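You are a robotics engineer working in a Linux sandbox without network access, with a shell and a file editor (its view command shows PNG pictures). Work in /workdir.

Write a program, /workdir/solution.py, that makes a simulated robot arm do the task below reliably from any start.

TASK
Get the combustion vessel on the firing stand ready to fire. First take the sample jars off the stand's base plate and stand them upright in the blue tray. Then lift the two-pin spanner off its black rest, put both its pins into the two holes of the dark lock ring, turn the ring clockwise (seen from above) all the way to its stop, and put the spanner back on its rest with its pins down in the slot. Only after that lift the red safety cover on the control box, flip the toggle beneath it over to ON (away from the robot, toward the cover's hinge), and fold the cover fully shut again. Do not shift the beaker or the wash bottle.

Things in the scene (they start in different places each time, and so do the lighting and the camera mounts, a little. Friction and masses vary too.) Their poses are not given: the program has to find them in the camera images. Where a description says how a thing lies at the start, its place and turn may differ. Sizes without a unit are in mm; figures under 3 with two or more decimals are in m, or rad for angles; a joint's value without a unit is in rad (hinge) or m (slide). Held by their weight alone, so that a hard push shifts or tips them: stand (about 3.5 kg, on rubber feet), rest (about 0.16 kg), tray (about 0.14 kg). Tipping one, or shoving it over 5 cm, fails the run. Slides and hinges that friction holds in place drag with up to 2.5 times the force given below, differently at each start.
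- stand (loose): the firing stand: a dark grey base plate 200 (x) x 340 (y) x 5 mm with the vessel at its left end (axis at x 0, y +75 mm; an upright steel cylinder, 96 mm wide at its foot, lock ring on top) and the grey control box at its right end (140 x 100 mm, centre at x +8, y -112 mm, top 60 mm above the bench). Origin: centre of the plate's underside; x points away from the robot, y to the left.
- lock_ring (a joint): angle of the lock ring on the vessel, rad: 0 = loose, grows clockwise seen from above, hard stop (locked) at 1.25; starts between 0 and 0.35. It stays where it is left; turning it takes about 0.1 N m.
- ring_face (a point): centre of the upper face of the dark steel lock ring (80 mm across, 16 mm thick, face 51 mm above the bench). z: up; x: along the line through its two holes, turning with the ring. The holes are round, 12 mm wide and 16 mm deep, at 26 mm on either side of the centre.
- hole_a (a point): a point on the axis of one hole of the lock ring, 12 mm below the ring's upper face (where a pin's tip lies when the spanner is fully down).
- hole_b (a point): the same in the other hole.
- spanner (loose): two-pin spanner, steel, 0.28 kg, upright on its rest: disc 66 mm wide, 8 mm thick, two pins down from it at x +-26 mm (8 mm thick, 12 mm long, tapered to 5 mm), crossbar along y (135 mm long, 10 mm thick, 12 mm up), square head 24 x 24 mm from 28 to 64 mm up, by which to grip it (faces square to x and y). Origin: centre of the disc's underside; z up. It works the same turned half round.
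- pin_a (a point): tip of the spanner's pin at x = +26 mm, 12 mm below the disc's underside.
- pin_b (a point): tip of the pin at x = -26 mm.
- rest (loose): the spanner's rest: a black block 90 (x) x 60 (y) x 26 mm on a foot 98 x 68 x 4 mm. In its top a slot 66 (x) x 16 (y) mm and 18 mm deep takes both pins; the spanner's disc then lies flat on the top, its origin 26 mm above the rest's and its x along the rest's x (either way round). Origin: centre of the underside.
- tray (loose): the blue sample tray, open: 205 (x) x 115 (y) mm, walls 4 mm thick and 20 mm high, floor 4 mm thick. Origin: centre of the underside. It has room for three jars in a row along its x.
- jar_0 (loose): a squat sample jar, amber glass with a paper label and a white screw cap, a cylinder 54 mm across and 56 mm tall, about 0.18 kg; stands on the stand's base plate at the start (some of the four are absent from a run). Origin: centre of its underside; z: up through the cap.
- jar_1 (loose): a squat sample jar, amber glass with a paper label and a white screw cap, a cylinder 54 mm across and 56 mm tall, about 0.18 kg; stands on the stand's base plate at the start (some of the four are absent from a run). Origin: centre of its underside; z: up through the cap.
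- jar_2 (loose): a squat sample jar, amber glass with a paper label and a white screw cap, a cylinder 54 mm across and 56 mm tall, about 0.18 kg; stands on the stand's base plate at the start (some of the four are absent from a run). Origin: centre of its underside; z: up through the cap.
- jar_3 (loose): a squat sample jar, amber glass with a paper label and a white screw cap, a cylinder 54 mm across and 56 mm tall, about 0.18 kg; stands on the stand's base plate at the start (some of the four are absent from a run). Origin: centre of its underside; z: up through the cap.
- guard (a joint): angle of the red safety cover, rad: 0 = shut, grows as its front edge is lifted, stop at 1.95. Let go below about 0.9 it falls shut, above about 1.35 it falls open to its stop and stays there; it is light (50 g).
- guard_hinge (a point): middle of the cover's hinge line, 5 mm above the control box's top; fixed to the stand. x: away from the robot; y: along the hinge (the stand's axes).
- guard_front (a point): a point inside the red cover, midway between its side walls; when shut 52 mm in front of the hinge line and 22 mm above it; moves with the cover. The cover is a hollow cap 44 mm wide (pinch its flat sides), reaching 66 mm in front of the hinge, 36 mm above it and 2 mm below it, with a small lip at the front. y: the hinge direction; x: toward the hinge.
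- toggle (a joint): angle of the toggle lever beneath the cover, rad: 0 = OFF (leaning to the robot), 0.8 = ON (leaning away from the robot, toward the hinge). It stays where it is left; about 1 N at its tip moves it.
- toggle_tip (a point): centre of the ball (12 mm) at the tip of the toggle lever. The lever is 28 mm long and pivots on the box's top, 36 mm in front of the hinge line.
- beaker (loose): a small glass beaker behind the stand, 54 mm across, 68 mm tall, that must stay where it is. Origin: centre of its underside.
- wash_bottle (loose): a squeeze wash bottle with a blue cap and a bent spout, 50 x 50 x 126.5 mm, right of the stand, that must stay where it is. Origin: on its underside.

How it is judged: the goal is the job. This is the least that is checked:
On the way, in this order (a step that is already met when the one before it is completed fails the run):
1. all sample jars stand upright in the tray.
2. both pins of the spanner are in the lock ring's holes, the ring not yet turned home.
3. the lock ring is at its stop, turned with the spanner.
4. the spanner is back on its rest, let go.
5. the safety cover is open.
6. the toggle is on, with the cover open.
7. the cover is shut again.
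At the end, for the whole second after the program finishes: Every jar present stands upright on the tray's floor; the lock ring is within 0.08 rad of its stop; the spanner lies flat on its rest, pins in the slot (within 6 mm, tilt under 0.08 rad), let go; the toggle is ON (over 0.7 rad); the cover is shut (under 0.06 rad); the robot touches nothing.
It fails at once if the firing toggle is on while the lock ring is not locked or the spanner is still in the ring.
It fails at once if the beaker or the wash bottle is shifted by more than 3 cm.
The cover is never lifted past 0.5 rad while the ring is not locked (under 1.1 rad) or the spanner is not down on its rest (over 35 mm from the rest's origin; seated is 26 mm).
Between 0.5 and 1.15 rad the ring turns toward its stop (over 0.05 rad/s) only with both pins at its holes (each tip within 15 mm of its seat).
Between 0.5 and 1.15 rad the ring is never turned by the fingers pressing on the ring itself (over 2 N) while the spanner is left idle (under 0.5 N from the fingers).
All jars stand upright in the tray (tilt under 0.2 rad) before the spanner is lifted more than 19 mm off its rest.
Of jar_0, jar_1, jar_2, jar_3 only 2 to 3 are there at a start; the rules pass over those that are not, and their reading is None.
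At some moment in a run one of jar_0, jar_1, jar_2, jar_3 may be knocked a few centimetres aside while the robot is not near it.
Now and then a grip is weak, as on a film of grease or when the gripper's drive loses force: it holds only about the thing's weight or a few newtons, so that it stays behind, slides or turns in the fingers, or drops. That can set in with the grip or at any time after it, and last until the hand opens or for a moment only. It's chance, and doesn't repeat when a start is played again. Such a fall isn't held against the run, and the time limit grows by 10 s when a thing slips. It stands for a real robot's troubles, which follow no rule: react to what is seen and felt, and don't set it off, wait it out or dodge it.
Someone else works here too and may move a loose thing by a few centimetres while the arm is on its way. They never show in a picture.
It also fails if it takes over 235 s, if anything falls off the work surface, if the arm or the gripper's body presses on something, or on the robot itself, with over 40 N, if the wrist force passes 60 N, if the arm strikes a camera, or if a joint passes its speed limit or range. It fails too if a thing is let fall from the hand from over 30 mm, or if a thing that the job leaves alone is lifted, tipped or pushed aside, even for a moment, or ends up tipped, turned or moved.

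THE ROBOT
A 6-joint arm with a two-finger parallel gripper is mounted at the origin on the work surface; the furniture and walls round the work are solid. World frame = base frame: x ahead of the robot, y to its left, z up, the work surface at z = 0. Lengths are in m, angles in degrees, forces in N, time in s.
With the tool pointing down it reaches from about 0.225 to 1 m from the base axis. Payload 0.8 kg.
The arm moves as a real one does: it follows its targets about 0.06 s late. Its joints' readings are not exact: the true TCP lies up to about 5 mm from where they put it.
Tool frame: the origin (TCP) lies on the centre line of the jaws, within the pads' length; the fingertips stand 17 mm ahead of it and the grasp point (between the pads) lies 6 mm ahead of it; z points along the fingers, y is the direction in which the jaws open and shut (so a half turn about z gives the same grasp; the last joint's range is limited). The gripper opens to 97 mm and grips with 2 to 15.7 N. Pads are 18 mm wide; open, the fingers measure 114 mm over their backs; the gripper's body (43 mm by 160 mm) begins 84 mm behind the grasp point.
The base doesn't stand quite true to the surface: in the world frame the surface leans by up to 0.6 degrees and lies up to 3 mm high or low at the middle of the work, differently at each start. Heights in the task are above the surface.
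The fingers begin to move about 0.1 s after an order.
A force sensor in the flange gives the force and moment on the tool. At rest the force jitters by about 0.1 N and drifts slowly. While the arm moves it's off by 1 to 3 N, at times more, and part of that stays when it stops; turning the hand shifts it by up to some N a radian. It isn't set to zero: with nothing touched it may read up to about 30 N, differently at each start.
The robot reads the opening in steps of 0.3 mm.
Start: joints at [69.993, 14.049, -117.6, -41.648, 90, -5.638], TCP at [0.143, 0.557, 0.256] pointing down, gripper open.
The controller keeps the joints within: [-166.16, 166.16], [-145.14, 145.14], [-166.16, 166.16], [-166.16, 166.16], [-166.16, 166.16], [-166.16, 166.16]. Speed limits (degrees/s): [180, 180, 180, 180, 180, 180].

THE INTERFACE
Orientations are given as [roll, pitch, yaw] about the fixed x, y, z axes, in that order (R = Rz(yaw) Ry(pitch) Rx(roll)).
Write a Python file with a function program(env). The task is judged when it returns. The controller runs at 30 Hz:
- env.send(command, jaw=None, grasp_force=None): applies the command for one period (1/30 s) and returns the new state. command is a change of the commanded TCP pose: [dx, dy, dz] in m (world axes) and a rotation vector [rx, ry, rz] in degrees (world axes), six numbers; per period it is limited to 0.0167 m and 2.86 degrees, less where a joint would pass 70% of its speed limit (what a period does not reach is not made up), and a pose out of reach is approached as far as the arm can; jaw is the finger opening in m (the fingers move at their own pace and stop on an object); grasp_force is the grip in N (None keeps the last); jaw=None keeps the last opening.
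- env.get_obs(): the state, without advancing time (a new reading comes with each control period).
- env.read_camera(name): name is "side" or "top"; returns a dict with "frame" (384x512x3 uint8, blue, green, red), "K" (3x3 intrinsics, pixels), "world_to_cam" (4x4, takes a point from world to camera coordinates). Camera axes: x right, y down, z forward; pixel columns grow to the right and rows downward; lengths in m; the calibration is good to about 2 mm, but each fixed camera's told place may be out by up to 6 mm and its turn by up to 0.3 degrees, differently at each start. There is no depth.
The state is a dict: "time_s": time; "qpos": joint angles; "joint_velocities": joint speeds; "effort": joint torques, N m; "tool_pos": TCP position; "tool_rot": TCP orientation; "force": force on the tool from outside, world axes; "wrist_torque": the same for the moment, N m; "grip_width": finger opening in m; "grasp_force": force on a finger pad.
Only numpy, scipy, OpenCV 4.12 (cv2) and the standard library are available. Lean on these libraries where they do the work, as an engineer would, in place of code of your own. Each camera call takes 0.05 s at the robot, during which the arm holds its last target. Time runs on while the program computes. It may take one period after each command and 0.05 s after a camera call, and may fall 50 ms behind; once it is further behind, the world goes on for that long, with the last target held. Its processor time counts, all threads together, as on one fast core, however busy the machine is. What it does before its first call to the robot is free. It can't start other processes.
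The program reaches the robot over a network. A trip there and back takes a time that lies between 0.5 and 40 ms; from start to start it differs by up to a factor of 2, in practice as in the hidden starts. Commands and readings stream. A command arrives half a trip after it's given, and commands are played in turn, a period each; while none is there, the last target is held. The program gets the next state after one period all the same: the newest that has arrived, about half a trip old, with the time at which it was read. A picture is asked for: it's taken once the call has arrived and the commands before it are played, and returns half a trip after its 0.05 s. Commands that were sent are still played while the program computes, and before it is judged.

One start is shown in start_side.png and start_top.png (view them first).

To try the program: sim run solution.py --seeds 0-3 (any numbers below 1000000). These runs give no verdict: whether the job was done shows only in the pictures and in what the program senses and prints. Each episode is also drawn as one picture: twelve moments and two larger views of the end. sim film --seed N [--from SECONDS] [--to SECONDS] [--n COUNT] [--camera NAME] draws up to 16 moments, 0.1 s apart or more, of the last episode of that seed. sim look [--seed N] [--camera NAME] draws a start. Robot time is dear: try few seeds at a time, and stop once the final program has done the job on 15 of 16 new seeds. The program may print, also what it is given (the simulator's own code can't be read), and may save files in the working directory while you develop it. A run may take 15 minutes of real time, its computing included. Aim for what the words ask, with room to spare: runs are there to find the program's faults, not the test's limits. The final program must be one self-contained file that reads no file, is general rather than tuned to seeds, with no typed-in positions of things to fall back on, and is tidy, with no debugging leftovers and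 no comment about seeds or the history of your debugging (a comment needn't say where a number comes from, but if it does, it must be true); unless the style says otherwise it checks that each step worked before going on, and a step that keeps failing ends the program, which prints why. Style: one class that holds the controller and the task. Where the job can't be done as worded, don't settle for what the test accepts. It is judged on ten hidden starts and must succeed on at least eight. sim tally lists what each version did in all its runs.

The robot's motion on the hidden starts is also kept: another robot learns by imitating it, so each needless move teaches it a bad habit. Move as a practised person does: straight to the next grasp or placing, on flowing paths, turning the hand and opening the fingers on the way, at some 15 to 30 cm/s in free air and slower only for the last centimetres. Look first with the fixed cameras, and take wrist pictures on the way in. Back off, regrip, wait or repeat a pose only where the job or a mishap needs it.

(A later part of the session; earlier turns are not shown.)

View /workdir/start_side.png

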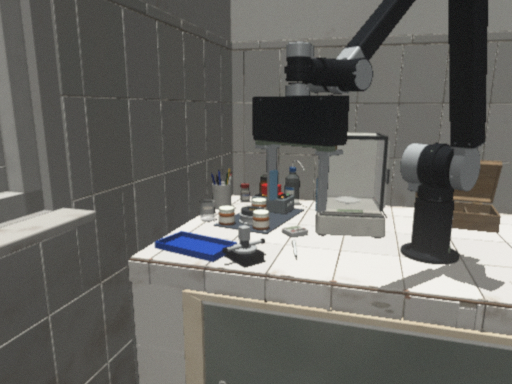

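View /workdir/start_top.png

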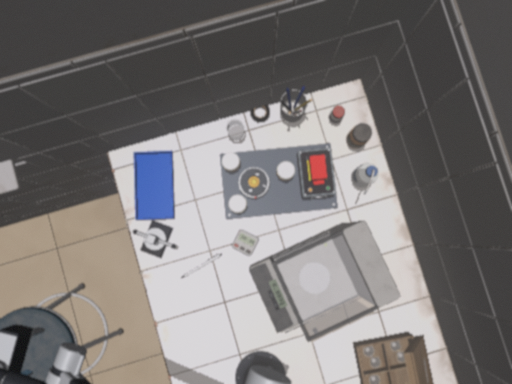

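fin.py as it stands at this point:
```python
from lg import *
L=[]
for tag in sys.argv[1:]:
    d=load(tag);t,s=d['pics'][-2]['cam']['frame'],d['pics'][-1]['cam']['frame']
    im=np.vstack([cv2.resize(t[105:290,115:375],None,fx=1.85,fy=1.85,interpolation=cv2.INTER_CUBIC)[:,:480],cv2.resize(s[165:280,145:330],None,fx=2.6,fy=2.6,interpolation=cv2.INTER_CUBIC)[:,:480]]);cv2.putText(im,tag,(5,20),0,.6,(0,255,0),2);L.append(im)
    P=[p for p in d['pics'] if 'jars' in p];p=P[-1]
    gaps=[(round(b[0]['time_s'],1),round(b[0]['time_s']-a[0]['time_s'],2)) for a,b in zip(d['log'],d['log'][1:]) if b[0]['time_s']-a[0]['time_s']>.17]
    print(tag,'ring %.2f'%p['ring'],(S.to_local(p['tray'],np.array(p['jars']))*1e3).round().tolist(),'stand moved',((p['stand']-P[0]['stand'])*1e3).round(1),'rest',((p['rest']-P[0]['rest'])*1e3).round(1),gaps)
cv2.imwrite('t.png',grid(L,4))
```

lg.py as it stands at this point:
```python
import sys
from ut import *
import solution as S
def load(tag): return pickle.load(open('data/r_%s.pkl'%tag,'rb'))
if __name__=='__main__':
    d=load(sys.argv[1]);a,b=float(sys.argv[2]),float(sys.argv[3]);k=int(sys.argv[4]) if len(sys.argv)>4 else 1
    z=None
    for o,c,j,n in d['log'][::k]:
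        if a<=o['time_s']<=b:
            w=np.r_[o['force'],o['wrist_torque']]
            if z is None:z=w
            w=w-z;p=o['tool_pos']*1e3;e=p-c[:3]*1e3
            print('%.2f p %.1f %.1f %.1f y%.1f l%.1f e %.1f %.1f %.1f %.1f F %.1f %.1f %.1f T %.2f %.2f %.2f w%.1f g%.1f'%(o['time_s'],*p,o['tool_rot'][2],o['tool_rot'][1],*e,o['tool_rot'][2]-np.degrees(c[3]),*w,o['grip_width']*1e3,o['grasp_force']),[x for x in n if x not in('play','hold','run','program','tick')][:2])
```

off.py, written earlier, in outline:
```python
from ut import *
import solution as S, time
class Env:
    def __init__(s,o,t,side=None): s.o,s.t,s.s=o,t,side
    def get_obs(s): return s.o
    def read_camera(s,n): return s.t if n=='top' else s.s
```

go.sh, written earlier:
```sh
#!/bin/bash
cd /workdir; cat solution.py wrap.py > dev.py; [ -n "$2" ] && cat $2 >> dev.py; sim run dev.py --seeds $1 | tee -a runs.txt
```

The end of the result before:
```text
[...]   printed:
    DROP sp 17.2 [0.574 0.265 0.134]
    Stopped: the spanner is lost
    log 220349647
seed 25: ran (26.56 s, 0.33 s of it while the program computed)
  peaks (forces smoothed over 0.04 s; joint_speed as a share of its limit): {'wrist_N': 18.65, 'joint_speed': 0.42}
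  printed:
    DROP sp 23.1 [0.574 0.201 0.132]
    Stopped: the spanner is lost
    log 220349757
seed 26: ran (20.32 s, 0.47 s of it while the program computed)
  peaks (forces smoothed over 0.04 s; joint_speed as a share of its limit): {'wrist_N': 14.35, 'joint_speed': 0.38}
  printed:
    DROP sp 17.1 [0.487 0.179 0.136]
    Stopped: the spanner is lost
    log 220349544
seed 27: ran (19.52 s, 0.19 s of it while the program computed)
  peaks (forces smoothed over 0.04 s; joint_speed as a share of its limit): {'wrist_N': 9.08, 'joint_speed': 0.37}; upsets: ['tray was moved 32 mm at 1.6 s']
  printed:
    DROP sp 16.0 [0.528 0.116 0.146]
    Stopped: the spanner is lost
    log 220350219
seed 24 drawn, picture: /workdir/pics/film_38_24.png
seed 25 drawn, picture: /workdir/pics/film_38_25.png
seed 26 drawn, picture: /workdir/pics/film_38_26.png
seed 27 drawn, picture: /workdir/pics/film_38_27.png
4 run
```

```bash
cd /workdir && cat -n solution.py | sed -n '707,746p;990,1200p'
```

```bash
cd /workdir && ./go.sh 12-15
```

```text
   707	    def tray_contents(self):
   708	        return [to_local(self.tray, jar) for jar in self.jars if self.in_tray(jar)]
   709	
   710	    def loose_jars(self):
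   711	        return [jar for jar in self.jars if not self.in_tray(jar)]
   712	
   713	    def jar_grasp(self, jar):
   714	        """The grasp with room for the fingers and the arm that turns and leans the hand least."""
   715	        poses = np.array([[*jar, self.support(jar) + JAR_GRIP, yaw, lean]
   716	                          for lean in np.radians([0, 12, 20, 28]) for yaw in YAWS])
   717	        cost = (200 * self.crowding(poses, JAR_JAW, self.obstacles(jar) + self.beaker_zone()) + poses[:, 4]
   718	                + 0.2 * abs(poses[:, 3] - self.goal()[3])
   719	                + 0.15 * abs(poses[:, 3] - nearest_half_turn(self.tray[2], 0)))
   720	        return poses[np.argmin(cost)]
   721	
   722	    def free_spots(self, count):
   723	        """Places in the tray, in its own frame, for count more jars with the widest gaps all round."""
   724	        along, across = (23, 3) if count > 2 else (56, 5)
   725	        spots = np.array([(x, y) for x in np.linspace(-0.06875, 0.06875, along)
   726	                          for y in 0.009 * (np.arange(across) - across // 2)])
   727	        room = (TRAY_INSIDE - (JAR_RADIUS, TRAY_JAW / 2) - abs(spots)).min(1)
   728	        for jar in self.tray_contents():
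   729	            room = np.minimum(room, np.linalg.norm(spots - jar, axis=1) - 2 * JAR_RADIUS)
   730	        score = room
   731	        if count > 1:
   732	            score = pairs = np.minimum(np.minimum.outer(room, room), cdist(spots, spots) - 2 * JAR_RADIUS)
   733	        if count > 2:
   734	            score = np.minimum(np.minimum(pairs[:, :, None], pairs[:, None]), pairs)
   735	        return spots[list(np.unravel_index(np.argmax(score), score.shape))]
   736	
   737	    def jar_placing(self):
   738	        """A spot and a yaw for the held jar. Far spots fill first, so no jar is carried over another."""
   739	        spots = self.free_spots(max(1, self.jar_count - len(self.tray_contents())))
   740	        choices = [(spot, yaw) for spot in spots for yaw in YAWS]
   741	        poses = np.array([self.holding_pose(np.r_[to_world(self.tray, spot), TRAY_FLOOR], yaw)
   742	                          for spot, yaw in choices])
   743	        cost = (200 * self.crowding(poses, TRAY_JAW, self.obstacles()) + 0.3 * abs(poses[:, 3] - self.goal()[3])
   744	                - 2 * np.linalg.norm(poses[:, :2] - self.stand[:2], axis=1))
   745	        return choices[np.argmin(cost)]
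   746	
   990	        return height is not None and height < SEATED and self.ring_locked()
   991	
   992	    def lock_ring(self):
   993	        """Lock the ring and return the spanner; both are checked on the way to the cover."""
   994	        for attempt in range(TRIES + 1):
   995	            done = self.use_spanner(attempt == 0)
   996	            place = self.hand()
   997	            self.halt()
   998	            self.release(SPANNER_JAW)
   999	            self.spanner_on = "rest" if done else None
  1000	            if done:
  1001	                self.approach_cover()
  1002	            else:
  1003	                self.stand_back(0.18)
  1004	            self.find_spanner(place)
  1005	            if self.spanner_on is None:
  1006	                raise RuntimeError("the spanner is lost, or lies where it cannot be gripped")
  1007	            if not done:
  1008	                self.update(self.view)
  1009	            if self.spanner_on == "rest":
  1010	                self.clear_jars()
  1011	                if self.ring_locked():
  1012	                    return
  1013	        raise RuntimeError("the ring could not be locked and the spanner put back")
  1014	
  1015	    # -------------------------------------------------------- cover and toggle
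  1016	
  1017	    def cover_point(self, angle, front=0.052, up=0.022, side=0.0):
  1018	        x, z = turn(-angle) @ (-front, up)
  1019	        return np.r_[to_world(self.stand, HINGE[:2] + (x, side)), HINGE[2] + z]
  1020	
  1021	    def toggle_point(self, tilt):
  1022	        xy = to_world(self.stand, HINGE[:2] + (LEVER * np.sin(tilt) - 0.036, 0))
  1023	        return np.r_[xy, BOX_TOP + LEVER * np.cos(tilt)]
  1024	
  1025	    def pinch_pose(self, point, lean):
  1026	        """The arm's pose with point between the pads and the jaws shutting along the hinge."""
  1027	        upward = np.r_[np.sin(lean) * turn(self.stand[2])[:, 0], np.cos(lean)]
  1028	        return self.for_arm(np.r_[point + 0.006 * upward, self.stand[2], lean])
  1029	
  1030	    def box_lean(self, point, near):
  1031	        return self.least_lean([self.for_camera(self.pinch_pose(point, near))], COVER_JAW, near)
  1032	
  1033	    def sweep(self, poses, seconds):
  1034	        """Queue a smooth run through evenly spaced poses, the first of which the hand is at."""
  1035	        shares = (1 - np.cos(np.linspace(0, np.pi, round(seconds * RATE) + 1))) / 2
  1036	        knots = np.linspace(0, 1, len(poses))
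  1037	        self.enqueue(np.diff([np.interp(shares, knots, axis) for axis in np.transpose(poses)]).T)
  1038	
  1039	    def approach_cover(self):
  1040	        """Bring the open hand over the shut cover, unless it is there."""
  1041	        lean = self.box_lean(self.cover_point(0), 0.0)
  1042	        if np.linalg.norm((self.goal() - self.pinch_pose(self.cover_point(0), lean))[:2]) > 0.01:
  1043	            self.rise(0.135)
  1044	            self.jaw = COVER_JAW
  1045	            self.travel(lambda: self.pinch_pose(self.cover_point(0), lean), 0.135, (0.12,))
  1046	
  1047	    def swing_cover(self, start, end):
  1048	        """Pinch the cover's sides at angle start, lead it to angle end and let go."""
  1049	        lean = self.box_lean(self.cover_point(start), self.goal()[4])
  1050	        self.jaw = COVER_JAW
  1051	        if self.reach(self.pinch_pose(self.cover_point(start), lean)) and self.close_on(COVER_WIDTH, COVER_GRIP):
  1052	            self.halt()
  1053	            way = np.linspace((start, lean), (end, self.box_lean(self.cover_point(end), lean)), 16)
  1054	            self.sweep([self.pinch_pose(self.cover_point(a), b) for a, b in way], 0.4 + 0.55 * abs(end - start))
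  1055	            if self.play(lambda: self.obs["grip_width"] < COVER_WIDTH - 0.004):
  1056	                self.halt()
  1057	        self.release(COVER_JAW)
  1058	
  1059	    def open_cover(self):
  1060	        """Open the cover, and bring the open fingers either side of the toggle."""
  1061	        self.approach_cover()
  1062	        angle = 0.0
  1063	        for _ in range(TRIES):
  1064	            self.swing_cover(angle, 1.7)
  1065	            self.hold(0.1)
  1066	            ball = self.toggle_point(-TOGGLE_THROW)
  1067	            self.aim(self.pinch_pose(ball, self.box_lean(ball, self.goal()[4])), 0.18)
  1068	            self.play(lambda: self.way_left() < 0.015)
  1069	            if self.cover_angle() == COVER_STOP:
  1070	                return
  1071	            self.hold(0.5)
  1072	            angle = self.cover_angle()
  1073	        raise RuntimeError("the cover would not open")
  1074	
  1075	    def push_toggle(self, tilt):
  1076	        """Pinch the toggle's ball at that tilt and lead it over; True if its stop is felt."""
  1077	        lean = self.goal()[4]
  1078	        self.jaw = TOGGLE_JAW
  1079	        if not (self.reach(self.pinch_pose(self.toggle_point(tilt), lean)) and self.close_on(BALL, TOGGLE_GRIP)):
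  1080	            return False
  1081	        self.halt()
  1082	        zero, start = self.felt(2), self.obs["tool_pos"]
  1083	        ahead = np.r_[turn(self.stand[2])[:, 0], 0]
  1084	        onward = np.cos(TOGGLE_THROW) * ahead - (0, 0, np.sin(TOGGLE_THROW))
  1085	        needed = LEVER * (np.sin(TOGGLE_THROW) - np.sin(tilt)) - 0.003
  1086	        way = [self.toggle_point(min(t, TOGGLE_THROW)) + LEVER * max(0, t - TOGGLE_THROW) * ahead
  1087	               for t in np.linspace(tilt, TOGGLE_THROW + 0.35, 12)]
  1088	        self.sweep([self.pinch_pose(point, lean) for point in way], 1.1)
  1089	
  1090	        def stopped():
  1091	            return (self.obs["tool_pos"] - start) @ ahead > needed and (zero - self.felt())[:3] @ onward > 5.5
  1092	
  1093	        felt_stop = self.play(stopped) or self.hold(0.2, stopped)
  1094	        print("toggle", felt_stop, (self.obs["tool_pos"] - start) @ ahead)
  1095	        self.halt()
  1096	        return felt_stop
  1097	
  1098	    def flip_toggle(self):
  1099	        """After a slip the lever may stand anywhere, so its ball is felt for along its way."""
  1100	        for tilt in (-TOGGLE_THROW, 0.3, -TOGGLE_THROW, 0.0, 0.3):
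  1101	            done = self.push_toggle(tilt)
  1102	            self.release(COVER_JAW if done else TOGGLE_JAW)
  1103	            self.hold(0.3, lambda: self.obs["grip_width"] > TOGGLE_JAW - 0.002)
  1104	            if done:
  1105	                return
  1106	        raise RuntimeError("the toggle would not go over")
  1107	
  1108	    def shut_cover(self):
  1109	        angle = COVER_STOP
  1110	        for _ in range(TRIES):
  1111	            self.swing_cover(angle, 0.0)
  1112	            self.aim_height(0.15)
  1113	            self.play()
  1114	            angle = self.cover_angle()
  1115	            if angle == 0:
  1116	                return
  1117	        raise RuntimeError("the cover would not shut")
  1118	
  1119	    def run(self):
  1120	        self.survey()
  1121	        self.clear_jars()
  1122	        self.lock_ring()
  1123	        self.open_cover()
  1124	        self.flip_toggle()
  1125	        self.shut_cover()
  1126	        self.look()
  1127	        if not self.jars_cleared():
  1128	            self.clear_jars()
  1129	            self.aim_height(0.15)
  1130	            self.play()
  1131	
  1132	
  1133	def program(env):
  1134	    cv2.setNumThreads(1)
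  1135	    try:
  1136	        FiringPrep(env).run()
  1137	    except RuntimeError as reason:
  1138	        print("Stopped:", reason)
```

```text
seed 12: ran (35.53 s, 0.23 s of it while the program computed)
  peaks (forces smoothed over 0.04 s; joint_speed as a share of its limit): {'wrist_N': 18.48, 'joint_speed': 0.44}; upsets: ['jar_0 knocked at 16.5 s']
  printed:
    seat 0.002802327286746051
    stop True -0.10519273229575132
    seat -7.153590742307869e-05
    toggle True 0.023242914885646174
    log 220808793
seed 13: ran (44.02 s, 0.33 s of it while the program computed)
  peaks (forces smoothed over 0.04 s; joint_speed as a share of its limit): {'wrist_N': 15.94, 'joint_speed': 0.46}; upsets: ['tray was moved 32 mm at 1.1 s', 'jar_0 knocked at 41.8 s']
  printed:
    seat -0.0006260088620638621
    stop True -0.0872759663324856
    seat -4.1031494652260525e-05
    toggle True 0.023386170498608843
    log 220808175
seed 14: ran (41.76 s, 0.17 s of it while the program computed)
  peaks (forces smoothed over 0.04 s; joint_speed as a share of its limit): {'wrist_N': 16.24, 'joint_speed': 0.39}
  printed:
    seat 0.00215074042694105
    stop True -0.08128883003330811
    seat -4.088951463197821e-05
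    toggle True 0.02498247410245312
    log 220808344
seed 15: ran (41.96 s, 0.15 s of it while the program computed)
  peaks (forces smoothed over 0.04 s; joint_speed as a share of its limit): {'wrist_N': 12.3, 'joint_speed': 0.4}; upsets: ['jar_3 knocked at 30.6 s']
  printed:
    seat -0.0010369877534474048
    stop True -0.09205297244242883
    seat 0.0012551985382951991
    toggle True 0.022851995806756346
    log 220808348
seed 12 drawn, picture: /workdir/pics/film_42_12.png
seed 13 drawn, picture: /workdir/pics/film_42_13.png
seed 14 drawn, picture: /workdir/pics/film_42_14.png
seed 15 drawn, picture: /workdir/pics/film_42_15.png
4 run
```

```bash
cd /workdir && python3 fin.py 220808793 220808175 220808344 220808348; python3 rep.py 220808793 220808175 220808344 220808348 | grep -v sight
```

View /workdir/t.png

```text
220808793 ring 1.26 [[68.0, 1.0], [-22.0, 1.0]] stand moved [-0.1 -0.5  2.1] rest [ 1.   0.1 -6.8] []
220808175 ring 1.27 [[70.0, 9.0], [16.0, 23.0], [-59.0, -6.0]] stand moved [ 0.1 -0.4 -1.6] rest [0.3 1.2 6.9] []
220808344 ring 1.26 [[-1.0, 8.0], [62.0, -11.0], [-62.0, -8.0]] stand moved [ 0.2 -0.1  2.7] rest [  0.6   0.6 -17.2] []
220808348 ring 1.26 [[17.0, -24.0], [-62.0, 8.0], [71.0, -12.0]] stand moved [ 0.  -0.4  2.3] rest [ -1.9   0.1 -15.1] []
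220808793
  pick 4.2 yaw 30 lean 0 [-0.8 -0.2] z-1.1  place yaw 30 [ 0.4 -0.8] z-2.9 tray shift [-0.   0.1 -1. ]
  pick 9.3 yaw 30 lean 28 [-0.8 -2. ] z-0.7  place yaw 30 [-0.3 -0.5] z-2.1 tray shift [-0.3 -0.2  1.2]
   pick_spanner lean -0 dy 0.2 F -0.5 w 24.2
   swing_cover lean 28 dy -0.0 F -0.5 w 44.3
   push_toggle lean 28 dy -0.1 F 1.8 w 11.1
   swing_cover lean 27 dy 1.4 F 0.8 w 44.3
  fixtures [193, 75, 20]
220808175
  pick 4.0 yaw 50 lean -0 [0.3 0.8] z-1.3  place yaw 50 [-0.1 -0.5] z0.2 tray shift [-0.5  0.2 -2. ]
  pick 10.3 yaw 40 lean 20 [ 0.2 -1.1] z-0.9  place yaw 40 [ 0.7 -1.1] z0.3 tray shift [ 0.2  0.1 -1.1]
  pick 16.7 yaw -20 lean -0 [ 0.1 -0. ] z-0.9  place yaw -20 [ 1.4 -1.6] z0.7 tray shift [-0.6  0.2 -0. ]
   pick_spanner lean 0 dy -0.0 F 0.1 w 23.9
   swing_cover lean 28 dy -0.0 F -0.5 w 44.3
   push_toggle lean 28 dy -1.1 F -0.3 w 11.1
   swing_cover lean 27 dy 0.8 F -0.1 w 44.3
  fixtures [179, 66, 2]
220808344
  pick 3.9 yaw 70 lean -0 [-0.1 -0.3] z-1.0  place yaw 70 [-0.4  0.3] z-2.7 tray shift [-0.6  0.2  2.7]
  pick 8.9 yaw 0 lean -0 [-0.1 -0.8] z1.2  place yaw 0 [-0.3 -2. ] z0.6 tray shift [ 0.   0.3 -3. ]
  pick 14.4 yaw -20 lean 0 [ 0.  -0.7] z-0.9  place yaw -20 [ 0.3 -2.5] z-2.4 tray shift [ 0.1 -0.  -0.3]
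   pick_spanner lean -0 dy 0.3 F -0.1 w 23.9
   swing_cover lean 8 dy -0.1 F -0.6 w 43.9
   push_toggle lean 8 dy -0.2 F 0.1 w 11.1
   swing_cover lean 7 dy 1.4 F 1.8 w 43.9
  fixtures [198, 45, 18]
220808348
  pick 4.0 yaw -0 lean 12 [ 0.5 -0.3] z-0.9  place yaw 0 [ 0.  -1.4] z0.4 tray shift [0.  0.  0.8]
  pick 8.6 yaw 0 lean 0 [1.2 0.1] z-1.4  place yaw 0 [ 1.1 -2.1] z-0.3 tray shift [ 0.3  0.1 -0.6]
  pick 14.2 yaw -60 lean -0 [-0.2 -1.3] z-0.3  place yaw -40 [-0.5 -1.1] z1.7 tray shift [-0.2  0.  -0.7]
   pick_spanner lean -0 dy 0.1 F 0.7 w 23.9
   swing_cover lean 16 dy -1.8 F -5.3 w 44.3
   push_toggle lean 16 dy -1.8 F -2.4 w 11.1
   swing_cover lean 15 dy -0.3 F -3.2 w 44.3
  fixtures [197, 34, 22]
```

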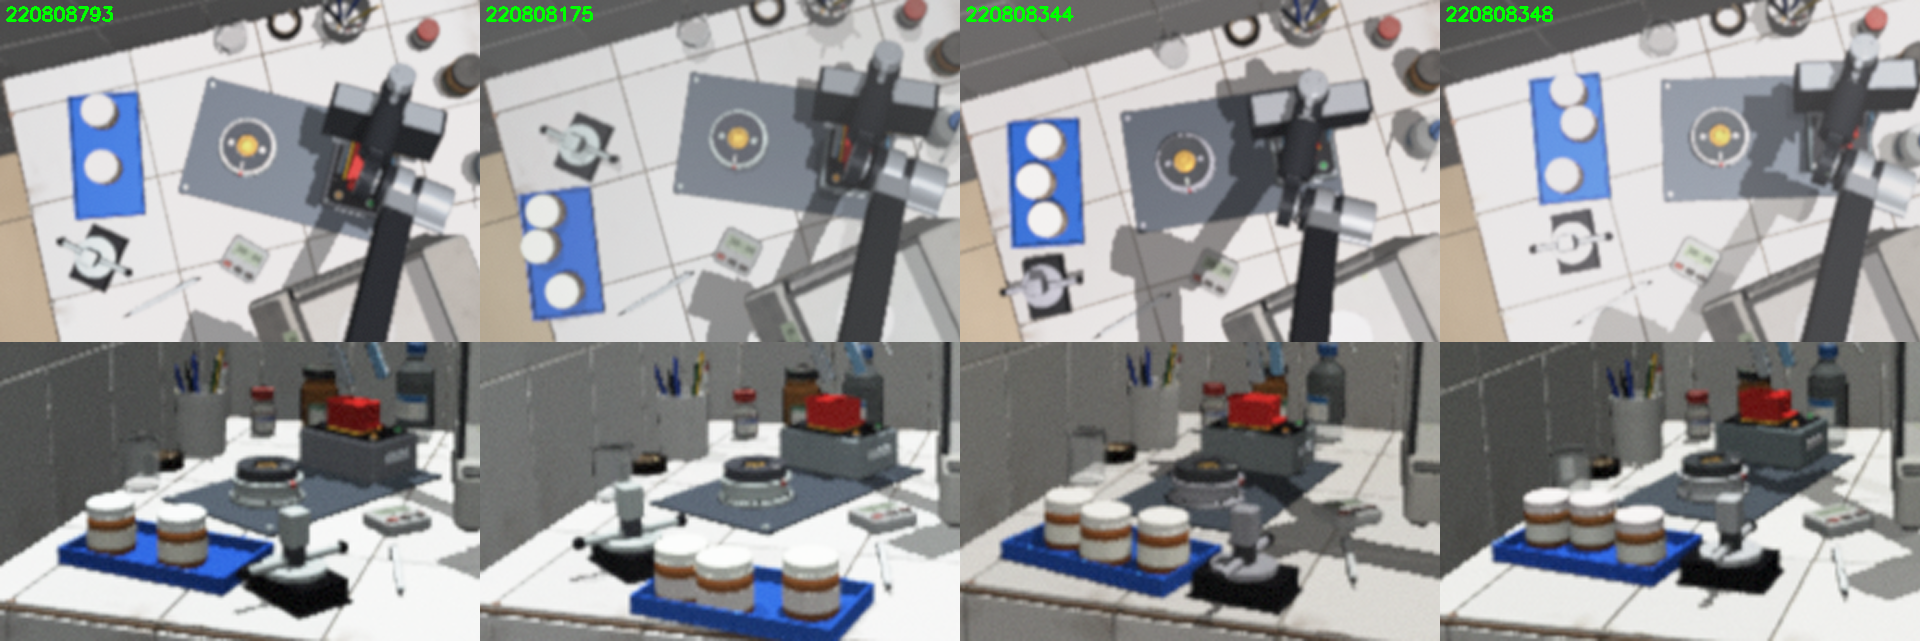

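```bash
cd /workdir && cat > a14.py <<'E'
from lg import *
from off import Env
for tag in sys.argv[1:]:
    d=load(tag);r=S.FiringPrep(Env(d['log'][0][0],None));r.sightings=d['sight']
    c=np.array([np.r_[o['tool_pos'],np.radians(o['tool_rot'][[2,1]])] for o,*_ in d['log']])
    cc=np.array([r.for_camera(x) for x in c]);g=r.clearance(cc,.06,d['fix'])
    print(tag)
    for i in range(0,len(g),3):
        if g[i]<.014: print('  %.1f gap %.0f'%(d['log'][i][0]['time_s'],g[i]*1e3),(cc[i,:3]*1e3).round(),np.degrees(cc[i,3:]).round(),[x for x in d['log'][i][3] if x not in('play','hold','run','program','tick')][:3])
E
python3 a14.py 220808175; ./go.sh 20-23 i_jar.py
```

```text
220808175
  9.2 gap 4 [474.  70. 105.] [43. 14.] ['travel', 'pick_jar', 'clear_jars']
  9.3 gap 2 [481.  54. 104.] [43. 15.] ['travel', 'pick_jar', 'clear_jars']
  9.4 gap 7 [494.  30. 104.] [42. 16.] ['travel', 'pick_jar', 'clear_jars']
  9.5 gap 13 [507.   7. 104.] [41. 18.] ['travel', 'pick_jar', 'clear_jars']
seed 20: ran (46.83 s, 0.23 s of it while the program computed)
  peaks (forces smoothed over 0.04 s; joint_speed as a share of its limit): {'wrist_N': 18.47, 'joint_speed': 0.47}; upsets: ['tray was moved 26 mm at 1.6 s']
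  printed:
    DROP jar 4.8 [0.508 0.168 0.105]
    seat 0.0026972441101163203
    stop True -0.03541864510771542
    seat -0.00011345285073693923
    toggle True 0.024732569252548266
    log 221050885
seed 21: ran (48.41 s, 0.15 s of it while the program computed)
  peaks (forces smoothed over 0.04 s; joint_speed as a share of its limit): {'wrist_N': 17.56, 'joint_speed': 0.42}; upsets: ['jar_0 knocked at 35.0 s']
  printed:
    DROP jar 4.4 [0.51  0.082 0.105]
    seat 0.0011082444772930605
    stop True -0.10750140631083482
    seat 8.288407528246611e-05
    toggle True 0.020484432163462827
    log 221050902
seed 22: ran (42.33 s, 0.16 s of it while the program computed)
  peaks (forces smoothed over 0.04 s; joint_speed as a share of its limit): {'wrist_N': 16.49, 'joint_speed': 0.51}
  printed:
    DROP jar 4.8 [0.521 0.177 0.101]
    seat 0.0003008612251875903
    stop True -0.08131393021059674
    seat -0.00010713468749280752
    toggle True 0.02330459311854173
    log 221050811
seed 23: ran (32.37 s, 0.23 s of it while the program computed)
  peaks (forces smoothed over 0.04 s; joint_speed as a share of its limit): {'wrist_N': 28.53, 'joint_speed': 0.51}; upsets: ['tray was moved 27 mm at 1.4 s']
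  printed:
    DROP jar 4.6 [0.522 0.171 0.101]
    Stopped: there is no clear place in the tray to set the jar down
    log 221050904
seed 20 drawn, picture: /workdir/pics/film_46_20.png
seed 21 drawn, picture: /workdir/pics/film_46_21.png
seed 22 drawn, picture: /workdir/pics/film_46_22.png
seed 23 drawn, picture: /workdir/pics/film_46_23.png
4 run
```

View /workdir/pics/film_46_23.png

```bash
cd /workdir && python3 lg.py 221050904 4.4 20 6; python3 a14.py 221050885 221050902 221050811 221050904
```

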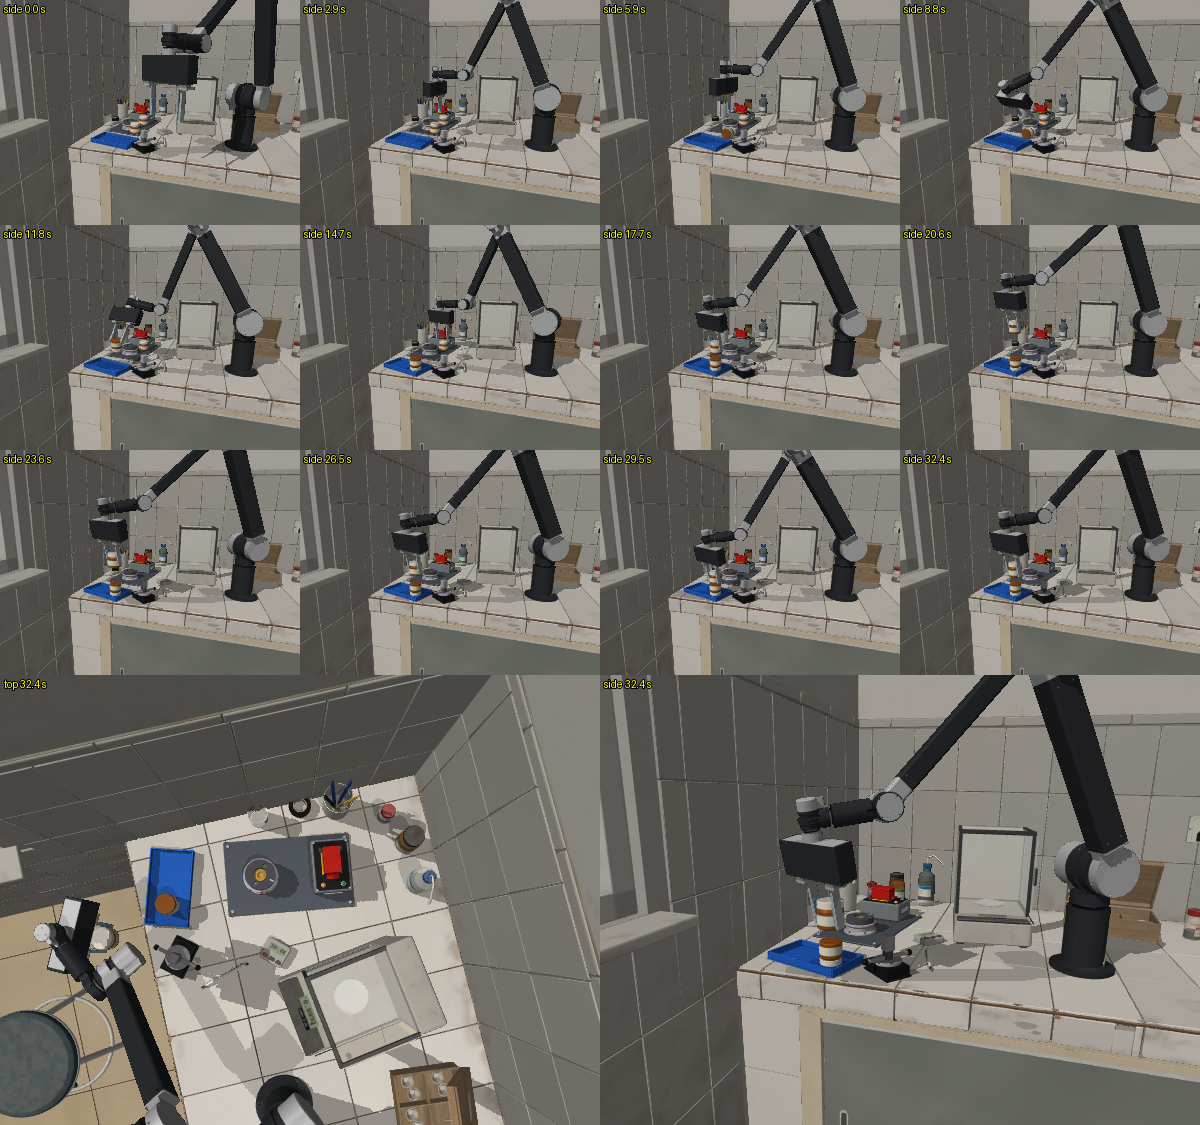

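```text
4.57 p 522.3 155.4 99.5 y-0.2 l0.1 e -1.7 -15.3 0.5 -0.2 F 0.0 0.0 0.0 T 0.00 0.00 0.00 w53.6 g15.7 ['travel', 'place_jar']
4.77 p 518.8 206.4 101.6 y-0.1 l-0.2 e -0.8 -16.0 2.6 -0.1 F 1.0 1.5 2.1 T 0.08 0.02 -0.02 w54.7 g0.0 ['travel', 'place_jar']
5.03 p 515.7 241.0 101.8 y0.3 l-0.1 e -1.0 3.4 -0.3 0.3 F 0.9 1.7 0.9 T 0.04 -0.00 0.00 w58.8 g0.0 ['release', 'clear_jars']
5.22 p 516.0 240.0 101.6 y0.2 l-0.0 e 0.1 -0.3 -0.1 0.2 F 1.1 1.3 0.9 T 0.05 -0.02 0.00 w65.0 g0.0 ['stand_back', 'clear_jars']
5.42 p 513.2 239.1 108.1 y-0.1 l0.5 e -2.7 -1.2 -15.1 -0.1 F 1.2 1.0 -0.7 T 0.04 0.02 -0.01 w66.1 g0.0 ['stand_back', 'clear_jars']
5.62 p 513.9 240.0 150.8 y-0.3 l0.1 e 2.1 -6.8 -7.1 -0.3 F 0.3 1.6 0.4 T 0.03 -0.02 0.01 w66.1 g0.0 ['stand_back', 'clear_jars']
5.83 p 499.1 269.2 161.9 y-0.4 l-0.2 e 11.0 -15.8 1.9 -0.4 F 0.5 1.4 0.4 T 0.05 -0.01 -0.00 w66.1 g0.0 ['stand_back', 'clear_jars']
6.03 p 471.5 315.1 161.9 y-0.3 l-0.2 e 11.1 -14.6 1.9 -0.3 F -0.6 2.4 1.8 T 0.07 0.00 0.01 w66.1 g0.0 ['stand_back', 'clear_jars']
6.22 p 441.3 358.5 162.8 y-0.3 l-0.2 e 8.6 -15.9 2.8 -0.3 F 0.5 1.3 0.4 T 0.05 0.01 -0.00 w66.1 g0.0 ['stand_back', 'clear_jars']
6.42 p 414.1 403.4 164.5 y-0.3 l-0.3 e 9.1 -15.6 4.5 -0.3 F 0.9 2.4 2.1 T 0.08 0.00 -0.01 w66.1 g0.0 ['stand_back', 'clear_jars']
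6.62 p 386.5 448.1 164.5 y-0.3 l-0.3 e 9.3 -15.6 4.5 -0.3 F 0.6 0.3 1.1 T 0.06 0.00 -0.00 w66.1 g0.0 ['stand_back', 'clear_jars']
6.83 p 359.4 492.2 164.6 y-0.2 l-0.3 e 7.8 -12.8 4.6 -0.2 F -0.3 1.4 1.8 T 0.09 0.02 0.01 w66.1 g0.0 ['stand_back', 'clear_jars']
7.03 p 345.6 515.2 163.4 y-0.0 l-0.2 e 0.7 -0.7 3.4 -0.0 F 0.7 1.9 1.0 T 0.10 0.01 -0.00 w66.1 g0.0 ['stand_back', 'clear_jars']
7.28 p 345.1 515.4 161.1 y-0.1 l-0.1 e -0.6 0.9 1.2 -0.5 F 1.2 1.6 1.3 T 0.09 -0.00 -0.01 w66.1 g0.0 ['travel', 'pick_lying_jar']
7.48 p 351.2 502.3 155.5 y5.9 l2.8 e -10.6 14.7 -1.7 -3.0 F 1.9 4.6 -0.3 T 0.12 0.02 -0.03 w66.1 g0.0 ['travel', 'pick_lying_jar']
7.68 p 375.4 459.6 148.9 y18.5 l9.6 e -11.6 14.2 -4.1 -3.7 F 3.1 2.5 0.2 T 0.10 -0.07 -0.13 w66.1 g0.0 ['travel', 'pick_lying_jar']
7.88 p 401.5 418.1 148.1 y31.8 l16.2 e -10.9 14.9 -0.7 -3.8 F -0.4 1.9 -0.9 T 0.12 -0.13 -0.29 w66.1 g0.0 ['travel', 'pick_lying_jar']
8.08 p 428.0 376.7 147.3 y45.2 l22.5 e -9.7 15.6 2.7 -3.8 F 4.0 5.2 -1.0 T 0.17 -0.17 -0.48 w66.1 g0.0 ['travel', 'pick_lying_jar']
8.28 p 453.7 334.7 143.0 y58.5 l29.3 e -9.3 15.9 2.6 -3.8 F 2.2 6.9 -0.5 T 0.27 -0.17 -0.71 w66.1 g0.0 ['travel', 'pick_lying_jar']
8.48 p 481.1 293.9 140.2 y71.8 l35.9 e -7.2 17.3 4.0 -3.9 F 2.4 7.0 -1.5 T 0.37 -0.13 -0.95 w66.1 g0.0 ['travel', 'pick_lying_jar']
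8.68 p 507.4 255.2 137.4 y84.2 l42.2 e -2.5 14.7 4.8 -2.9 F 3.1 8.4 -1.4 T 0.44 -0.10 -1.16 w66.1 g0.0 ['travel', 'pick_lying_jar']
8.88 p 515.5 239.6 131.8 y88.7 l44.6 e 1.9 5.2 9.7 -0.3 F 2.6 8.0 -0.4 T 0.45 -0.05 -1.24 w66.1 g0.0 ['reach', 'pick_lying_jar']
9.08 p 514.4 236.9 106.8 y89.0 l44.8 e 0.7 2.5 8.5 -0.0 F 3.6 7.4 -0.3 T 0.49 -0.05 -1.26 w66.1 g0.0 ['reach', 'pick_lying_jar']
9.28 p 513.9 235.3 82.0 y89.0 l44.9 e 0.3 0.9 7.4 0.0 F 3.3 8.5 -0.2 T 0.48 -0.06 -1.25 w66.1 g0.0 ['reach', 'pick_lying_jar']
9.48 p 513.9 234.8 58.3 y89.0 l44.9 e 0.3 0.5 7.5 -0.0 F 2.8 7.4 -0.5 T 0.48 -0.06 -1.24 w66.1 g0.0 ['reach', 'pick_lying_jar']
9.68 p 513.2 234.3 37.4 y89.1 l45.0 e -0.5 -0.0 0.4 0.1 F 2.7 8.3 -2.1 T 0.51 -0.05 -1.25 w66.1 g0.0 ['reach', 'pick_lying_jar']
9.94 p 513.3 234.3 36.1 y89.1 l45.0 e -0.4 -0.0 -0.9 0.1 F 2.7 8.2 -0.1 T 0.41 -0.06 -1.25 w53.6 g15.6 ['close_on', 'pick_lying_jar']
10.14 p 512.5 233.9 38.6 y89.3 l45.1 e -1.1 -0.4 -11.4 0.3 F 2.6 8.5 -4.7 T 0.78 -0.08 -1.25 w53.6 g15.6 ['rise', 'travel']
10.34 p 510.3 232.6 78.9 y89.5 l45.2 e -3.3 -1.7 -20.5 0.5 F 3.4 7.7 -4.8 T 0.71 -0.11 -1.25 w53.6 g15.6 ['rise', 'travel']
10.54 p 510.2 232.6 129.2 y89.4 l45.1 e -3.4 -2.2 -10.7 0.4 F 3.3 7.2 -2.1 T 0.64 -0.09 -1.23 w53.6 g15.6 ['travel', 'place_jar']
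10.74 p 515.2 241.9 145.1 y89.1 l38.9 e 1.9 -1.4 1.1 0.0 F 2.0 8.7 -2.3 T 0.63 -0.14 -1.21 w53.6 g15.6 ['travel', 'place_jar']
10.94 p 513.8 254.0 144.2 y89.3 l25.0 e 1.0 -2.7 0.2 0.0 F 4.2 8.3 -2.2 T 0.46 -0.11 -1.29 w53.6 g15.6 ['travel', 'place_jar']
11.14 p 513.4 267.2 144.5 y89.4 l10.4 e 1.1 -2.9 0.5 0.0 F 2.4 7.9 -1.7 T 0.27 -0.10 -1.32 w53.6 g15.6 ['travel', 'place_jar']
11.40 p 513.1 280.1 147.2 y89.5 l-5.8 e 1.1 -3.4 3.2 -0.1 F 3.0 8.3 -1.7 T -0.20 -0.09 -1.36 w53.6 g15.6 ['travel', 'place_jar']
11.60 p 514.8 294.1 151.0 y90.0 l-18.9 e 2.5 -2.6 7.0 0.2 F 3.1 7.4 0.9 T -0.12 -0.07 -1.38 w53.6 g15.6 ['travel', 'place_jar']
11.80 p 514.2 306.9 150.6 y90.2 l-33.4 e 2.5 -3.1 6.6 0.3 F 3.3 9.2 2.5 T -0.29 -0.03 -1.42 w53.6 g15.6 ['travel', 'place_jar']
12.00 p 513.6 315.3 147.0 y90.5 l-43.7 e 2.2 -1.4 6.1 0.5 F 2.0 8.9 1.8 T -0.40 -0.01 -1.43 w53.6 g15.6 ['touch_down', 'place_jar']
12.20 p 513.5 316.9 130.2 y90.6 l-45.1 e 2.1 0.1 11.7 0.6 F 2.1 9.1 2.8 T -0.41 -0.00 -1.47 w53.6 g15.6 ['touch_down', 'place_jar']
12.40 p 511.1 316.5 103.3 y90.1 l-45.0 e -0.3 -0.4 8.3 0.1 F 3.5 8.8 2.7 T -0.42 -0.03 -1.45 w53.6 g15.6 ['touch_down', 'place_jar']
12.60 p 508.4 315.9 78.2 y89.7 l-44.9 e -3.0 -1.0 6.7 -0.3 F 3.1 8.7 1.7 T -0.44 -0.04 -1.45 w53.6 g15.6 ['touch_down', 'place_jar']
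12.86 p 511.7 320.0 59.7 y90.8 l-46.5 e 2.5 2.6 -1.7 0.8 F -0.6 6.5 29.4 T 3.02 0.39 -0.91 w53.6 g15.7 ['release', 'place_jar']
13.12 p 510.6 316.8 59.9 y89.8 l-45.2 e 1.4 -0.7 -2.3 -0.2 F 2.8 9.7 2.8 T -0.23 -0.03 -1.47 w65.4 g0.0 ['rise', 'pick_jar']
13.32 p 509.2 316.3 75.9 y89.4 l-45.0 e -0.1 -0.6 -15.3 -0.6 F 2.4 9.2 3.4 T -0.26 -0.08 -1.44 w66.1 g0.0 ['travel', 'pick_jar']
13.52 p 511.3 305.9 102.4 y89.7 l-42.6 e -2.4 15.2 0.4 0.5 F 3.1 9.3 3.9 T -0.15 -0.05 -1.46 w73.4 g0.0 ['travel', 'pick_jar']
13.72 p 518.8 257.7 101.7 y88.1 l-34.3 e -3.6 18.8 -0.3 0.5 F 2.9 9.5 0.4 T -0.17 -0.05 -1.41 w74.0 g0.0 ['travel', 'pick_jar']
13.92 p 526.9 205.1 101.6 y86.5 l-25.3 e -4.3 18.5 -0.4 0.5 F 2.2 8.5 2.5 T -0.10 -0.06 -1.36 w74.0 g0.0 ['travel', 'pick_jar']
14.12 p 531.8 152.5 99.5 y84.9 l-16.3 e -8.2 18.2 -2.5 0.4 F 1.8 10.3 0.9 T -0.05 -0.07 -1.33 w74.0 g0.0 ['travel', 'pick_jar']
14.38 p 542.0 97.8 100.1 y83.3 l-6.9 e -6.7 16.4 -1.9 0.4 F 2.7 8.9 0.0 T 0.12 -0.07 -1.26 w74.0 g0.0 ['travel', 'pick_jar']
14.57 p 550.3 47.5 100.2 y81.9 l1.7 e -7.2 18.7 -1.8 0.6 F 2.5 10.6 0.8 T 0.11 -0.10 -1.21 w74.0 g0.0 ['travel', 'pick_jar']
14.78 p 560.1 0.2 105.1 y80.4 l9.7 e -4.0 11.0 3.1 0.3 F 3.7 8.3 -0.3 T 0.13 -0.11 -1.17 w74.0 g0.0 ['travel', 'pick_jar']
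14.97 p 563.4 -12.7 98.7 y80.0 l11.8 e -1.4 2.1 10.5 0.0 F 3.0 7.1 0.7 T 0.18 -0.10 -1.14 w74.0 g0.0 ['reach', 'pick_jar']
15.18 p 565.0 -13.6 72.7 y80.0 l11.9 e 0.2 1.3 8.0 0.0 F 1.9 8.4 0.2 T 0.20 -0.09 -1.15 w74.0 g0.0 ['reach', 'pick_jar']
15.38 p 565.2 -14.2 49.7 y80.0 l11.9 e 0.4 0.7 2.4 0.0 F 2.0 8.6 0.6 T 0.20 -0.09 -1.14 w74.0 g0.0 ['reach', 'pick_jar']
15.63 p 565.1 -14.3 46.1 y80.0 l11.9 e 0.3 0.5 -0.9 0.0 F 2.8 8.8 0.7 T 0.19 -0.09 -1.16 w62.6 g0.0 ['close_on', 'pick_jar']
15.83 p 565.0 -14.4 46.4 y80.0 l11.9 e 0.3 0.4 -4.3 0.0 F 2.1 8.8 -2.3 T 0.28 -0.09 -1.15 w53.6 g15.7 ['rise', 'travel']
16.03 p 563.6 -14.3 69.6 y80.1 l11.9 e -1.2 0.5 -17.3 0.1 F 3.3 8.1 -3.2 T 0.27 -0.15 -1.15 w53.6 g15.7 ['rise', 'travel']
16.23 p 561.3 -14.2 111.2 y80.1 l11.9 e -2.8 -3.4 -6.2 0.1 F 3.2 8.4 -1.8 T 0.25 -0.13 -1.15 w53.6 g15.7 ['travel', 'place_jar']
16.43 p 559.4 9.5 118.7 y79.6 l12.0 e 1.6 -19.5 -0.3 -0.4 F 2.7 6.6 -2.4 T 0.22 -0.14 -1.13 w53.6 g15.7 ['travel', 'place_jar']
16.63 p 551.8 62.3 118.2 y79.8 l12.1 e 2.3 -19.2 -0.8 -0.2 F 3.2 8.2 -2.2 T 0.28 -0.13 -1.14 w53.6 g15.7 ['travel', 'place_jar']
16.83 p 541.4 114.7 116.9 y79.9 l12.1 e 0.3 -19.3 -2.1 -0.1 F 4.5 9.2 -1.7 T 0.26 -0.12 -1.14 w53.6 g15.7 ['travel', 'place_jar']
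17.03 p 534.1 167.2 119.8 y79.8 l12.0 e 1.4 -19.4 0.8 -0.2 F 2.7 7.4 -1.9 T 0.27 -0.12 -1.12 w53.6 g15.7 ['travel', 'place_jar']
17.23 p 526.8 219.8 122.6 y79.7 l11.9 e 2.4 -19.3 3.6 -0.3 F 3.3 8.9 -2.2 T 0.27 -0.11 -1.14 w53.6 g15.7 ['travel', 'place_jar']
17.49 p 518.7 272.6 122.0 y79.7 l12.0 e 2.1 -18.4 3.0 -0.3 F 3.2 4.9 -2.4 T 0.08 -0.14 -1.13 w53.6 g15.7 ['travel', 'place_jar']
17.69 p 512.6 317.2 121.7 y79.9 l11.8 e 1.4 -7.2 2.9 -0.1 F 2.1 9.6 -1.2 T 0.38 -0.08 -1.14 w53.6 g15.7 ['touch_down', 'place_jar']
17.89 p 512.7 326.7 112.0 y79.9 l11.8 e 1.8 0.6 10.8 -0.1 F 3.1 8.3 -1.3 T 0.27 -0.11 -1.15 w53.6 g15.7 ['touch_down', 'place_jar']
18.15 p 518.6 330.2 93.6 y79.8 l11.4 e 0.3 0.2 -1.6 -0.2 F 1.7 9.2 15.7 T -0.23 0.11 -1.23 w53.6 g15.6 ['stand_back', 'place_jar']
18.35 p 514.7 328.2 101.4 y80.1 l12.6 e -3.7 -1.8 -21.9 0.1 F 1.5 7.8 -3.3 T 0.28 -0.13 -1.14 w53.6 g15.6 ['stand_back', 'place_jar']
18.55 p 515.4 330.1 146.2 y80.0 l12.3 e 2.1 -5.9 -11.7 -0.0 F 4.1 8.0 -1.3 T 0.19 -0.20 -1.14 w53.6 g15.6 ['stand_back', 'place_jar']
18.75 p 494.8 357.2 157.3 y79.8 l12.1 e 10.7 -13.6 -2.7 -0.2 F 3.4 8.1 -0.6 T 0.26 -0.14 -1.13 w53.6 g15.6 ['stand_back', 'place_jar']
18.95 p 458.6 397.8 155.6 y80.0 l12.3 e 8.8 -13.8 -4.4 0.0 F 2.8 7.6 -0.8 T 0.27 -0.11 -1.14 w53.6 g15.6 ['stand_back', 'place_jar']
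19.15 p 427.4 435.6 158.4 y80.1 l12.1 e 3.5 -6.8 -1.6 0.1 F 3.4 6.7 -0.9 T 0.35 -0.05 -1.16 w53.6 g15.6 ['stand_back', 'place_jar']
19.35 p 420.4 446.1 160.6 y80.1 l11.9 e -0.9 0.5 0.6 0.1 F 3.5 7.9 -1.7 T 0.26 -0.14 -1.13 w53.6 g15.6 ['stand_back', 'place_jar']
19.62 p 420.0 445.7 161.2 y80.1 l12.2 e -1.3 0.1 -10.3 0.1 F 3.9 8.1 -2.6 T 0.30 -0.15 -1.14 w53.6 g15.6 ['rise', 'travel']
19.82 p 420.4 446.1 197.6 y80.1 l12.2 e -1.9 1.9 -11.6 0.1 F 2.1 7.4 -0.8 T 0.25 -0.13 -1.15 w53.6 g15.6 ['travel', 'place_jar']
221050885
221050902
  18.7 gap 7 [535. 121. 105.] [-11.  -0.] ['travel', 'pick_jar', 'clear_jars']
  18.8 gap 6 [550.  99. 105.] [-14.  -0.] ['travel', 'pick_jar', 'clear_jars']
  18.9 gap 10 [566.  77. 105.] [-16.  -0.] ['travel', 'pick_jar', 'clear_jars']
221050811
221050904
  14.1 gap 14 [534. 147. 100.] [ 85. -16.] ['travel', 'pick_jar', 'clear_jars']
  14.2 gap 13 [538. 121. 100.] [ 84. -12.] ['travel', 'pick_jar', 'clear_jars']
  14.4 gap 13 [544.  92. 100.] [83. -7.] ['travel', 'pick_jar', 'clear_jars']
  14.5 gap 13 [547.  68.  99.] [83. -3.] ['travel', 'pick_jar', 'clear_jars']
  14.6 gap 14 [552.  42. 100.] [82.  2.] ['travel', 'pick_jar', 'clear_jars']
```

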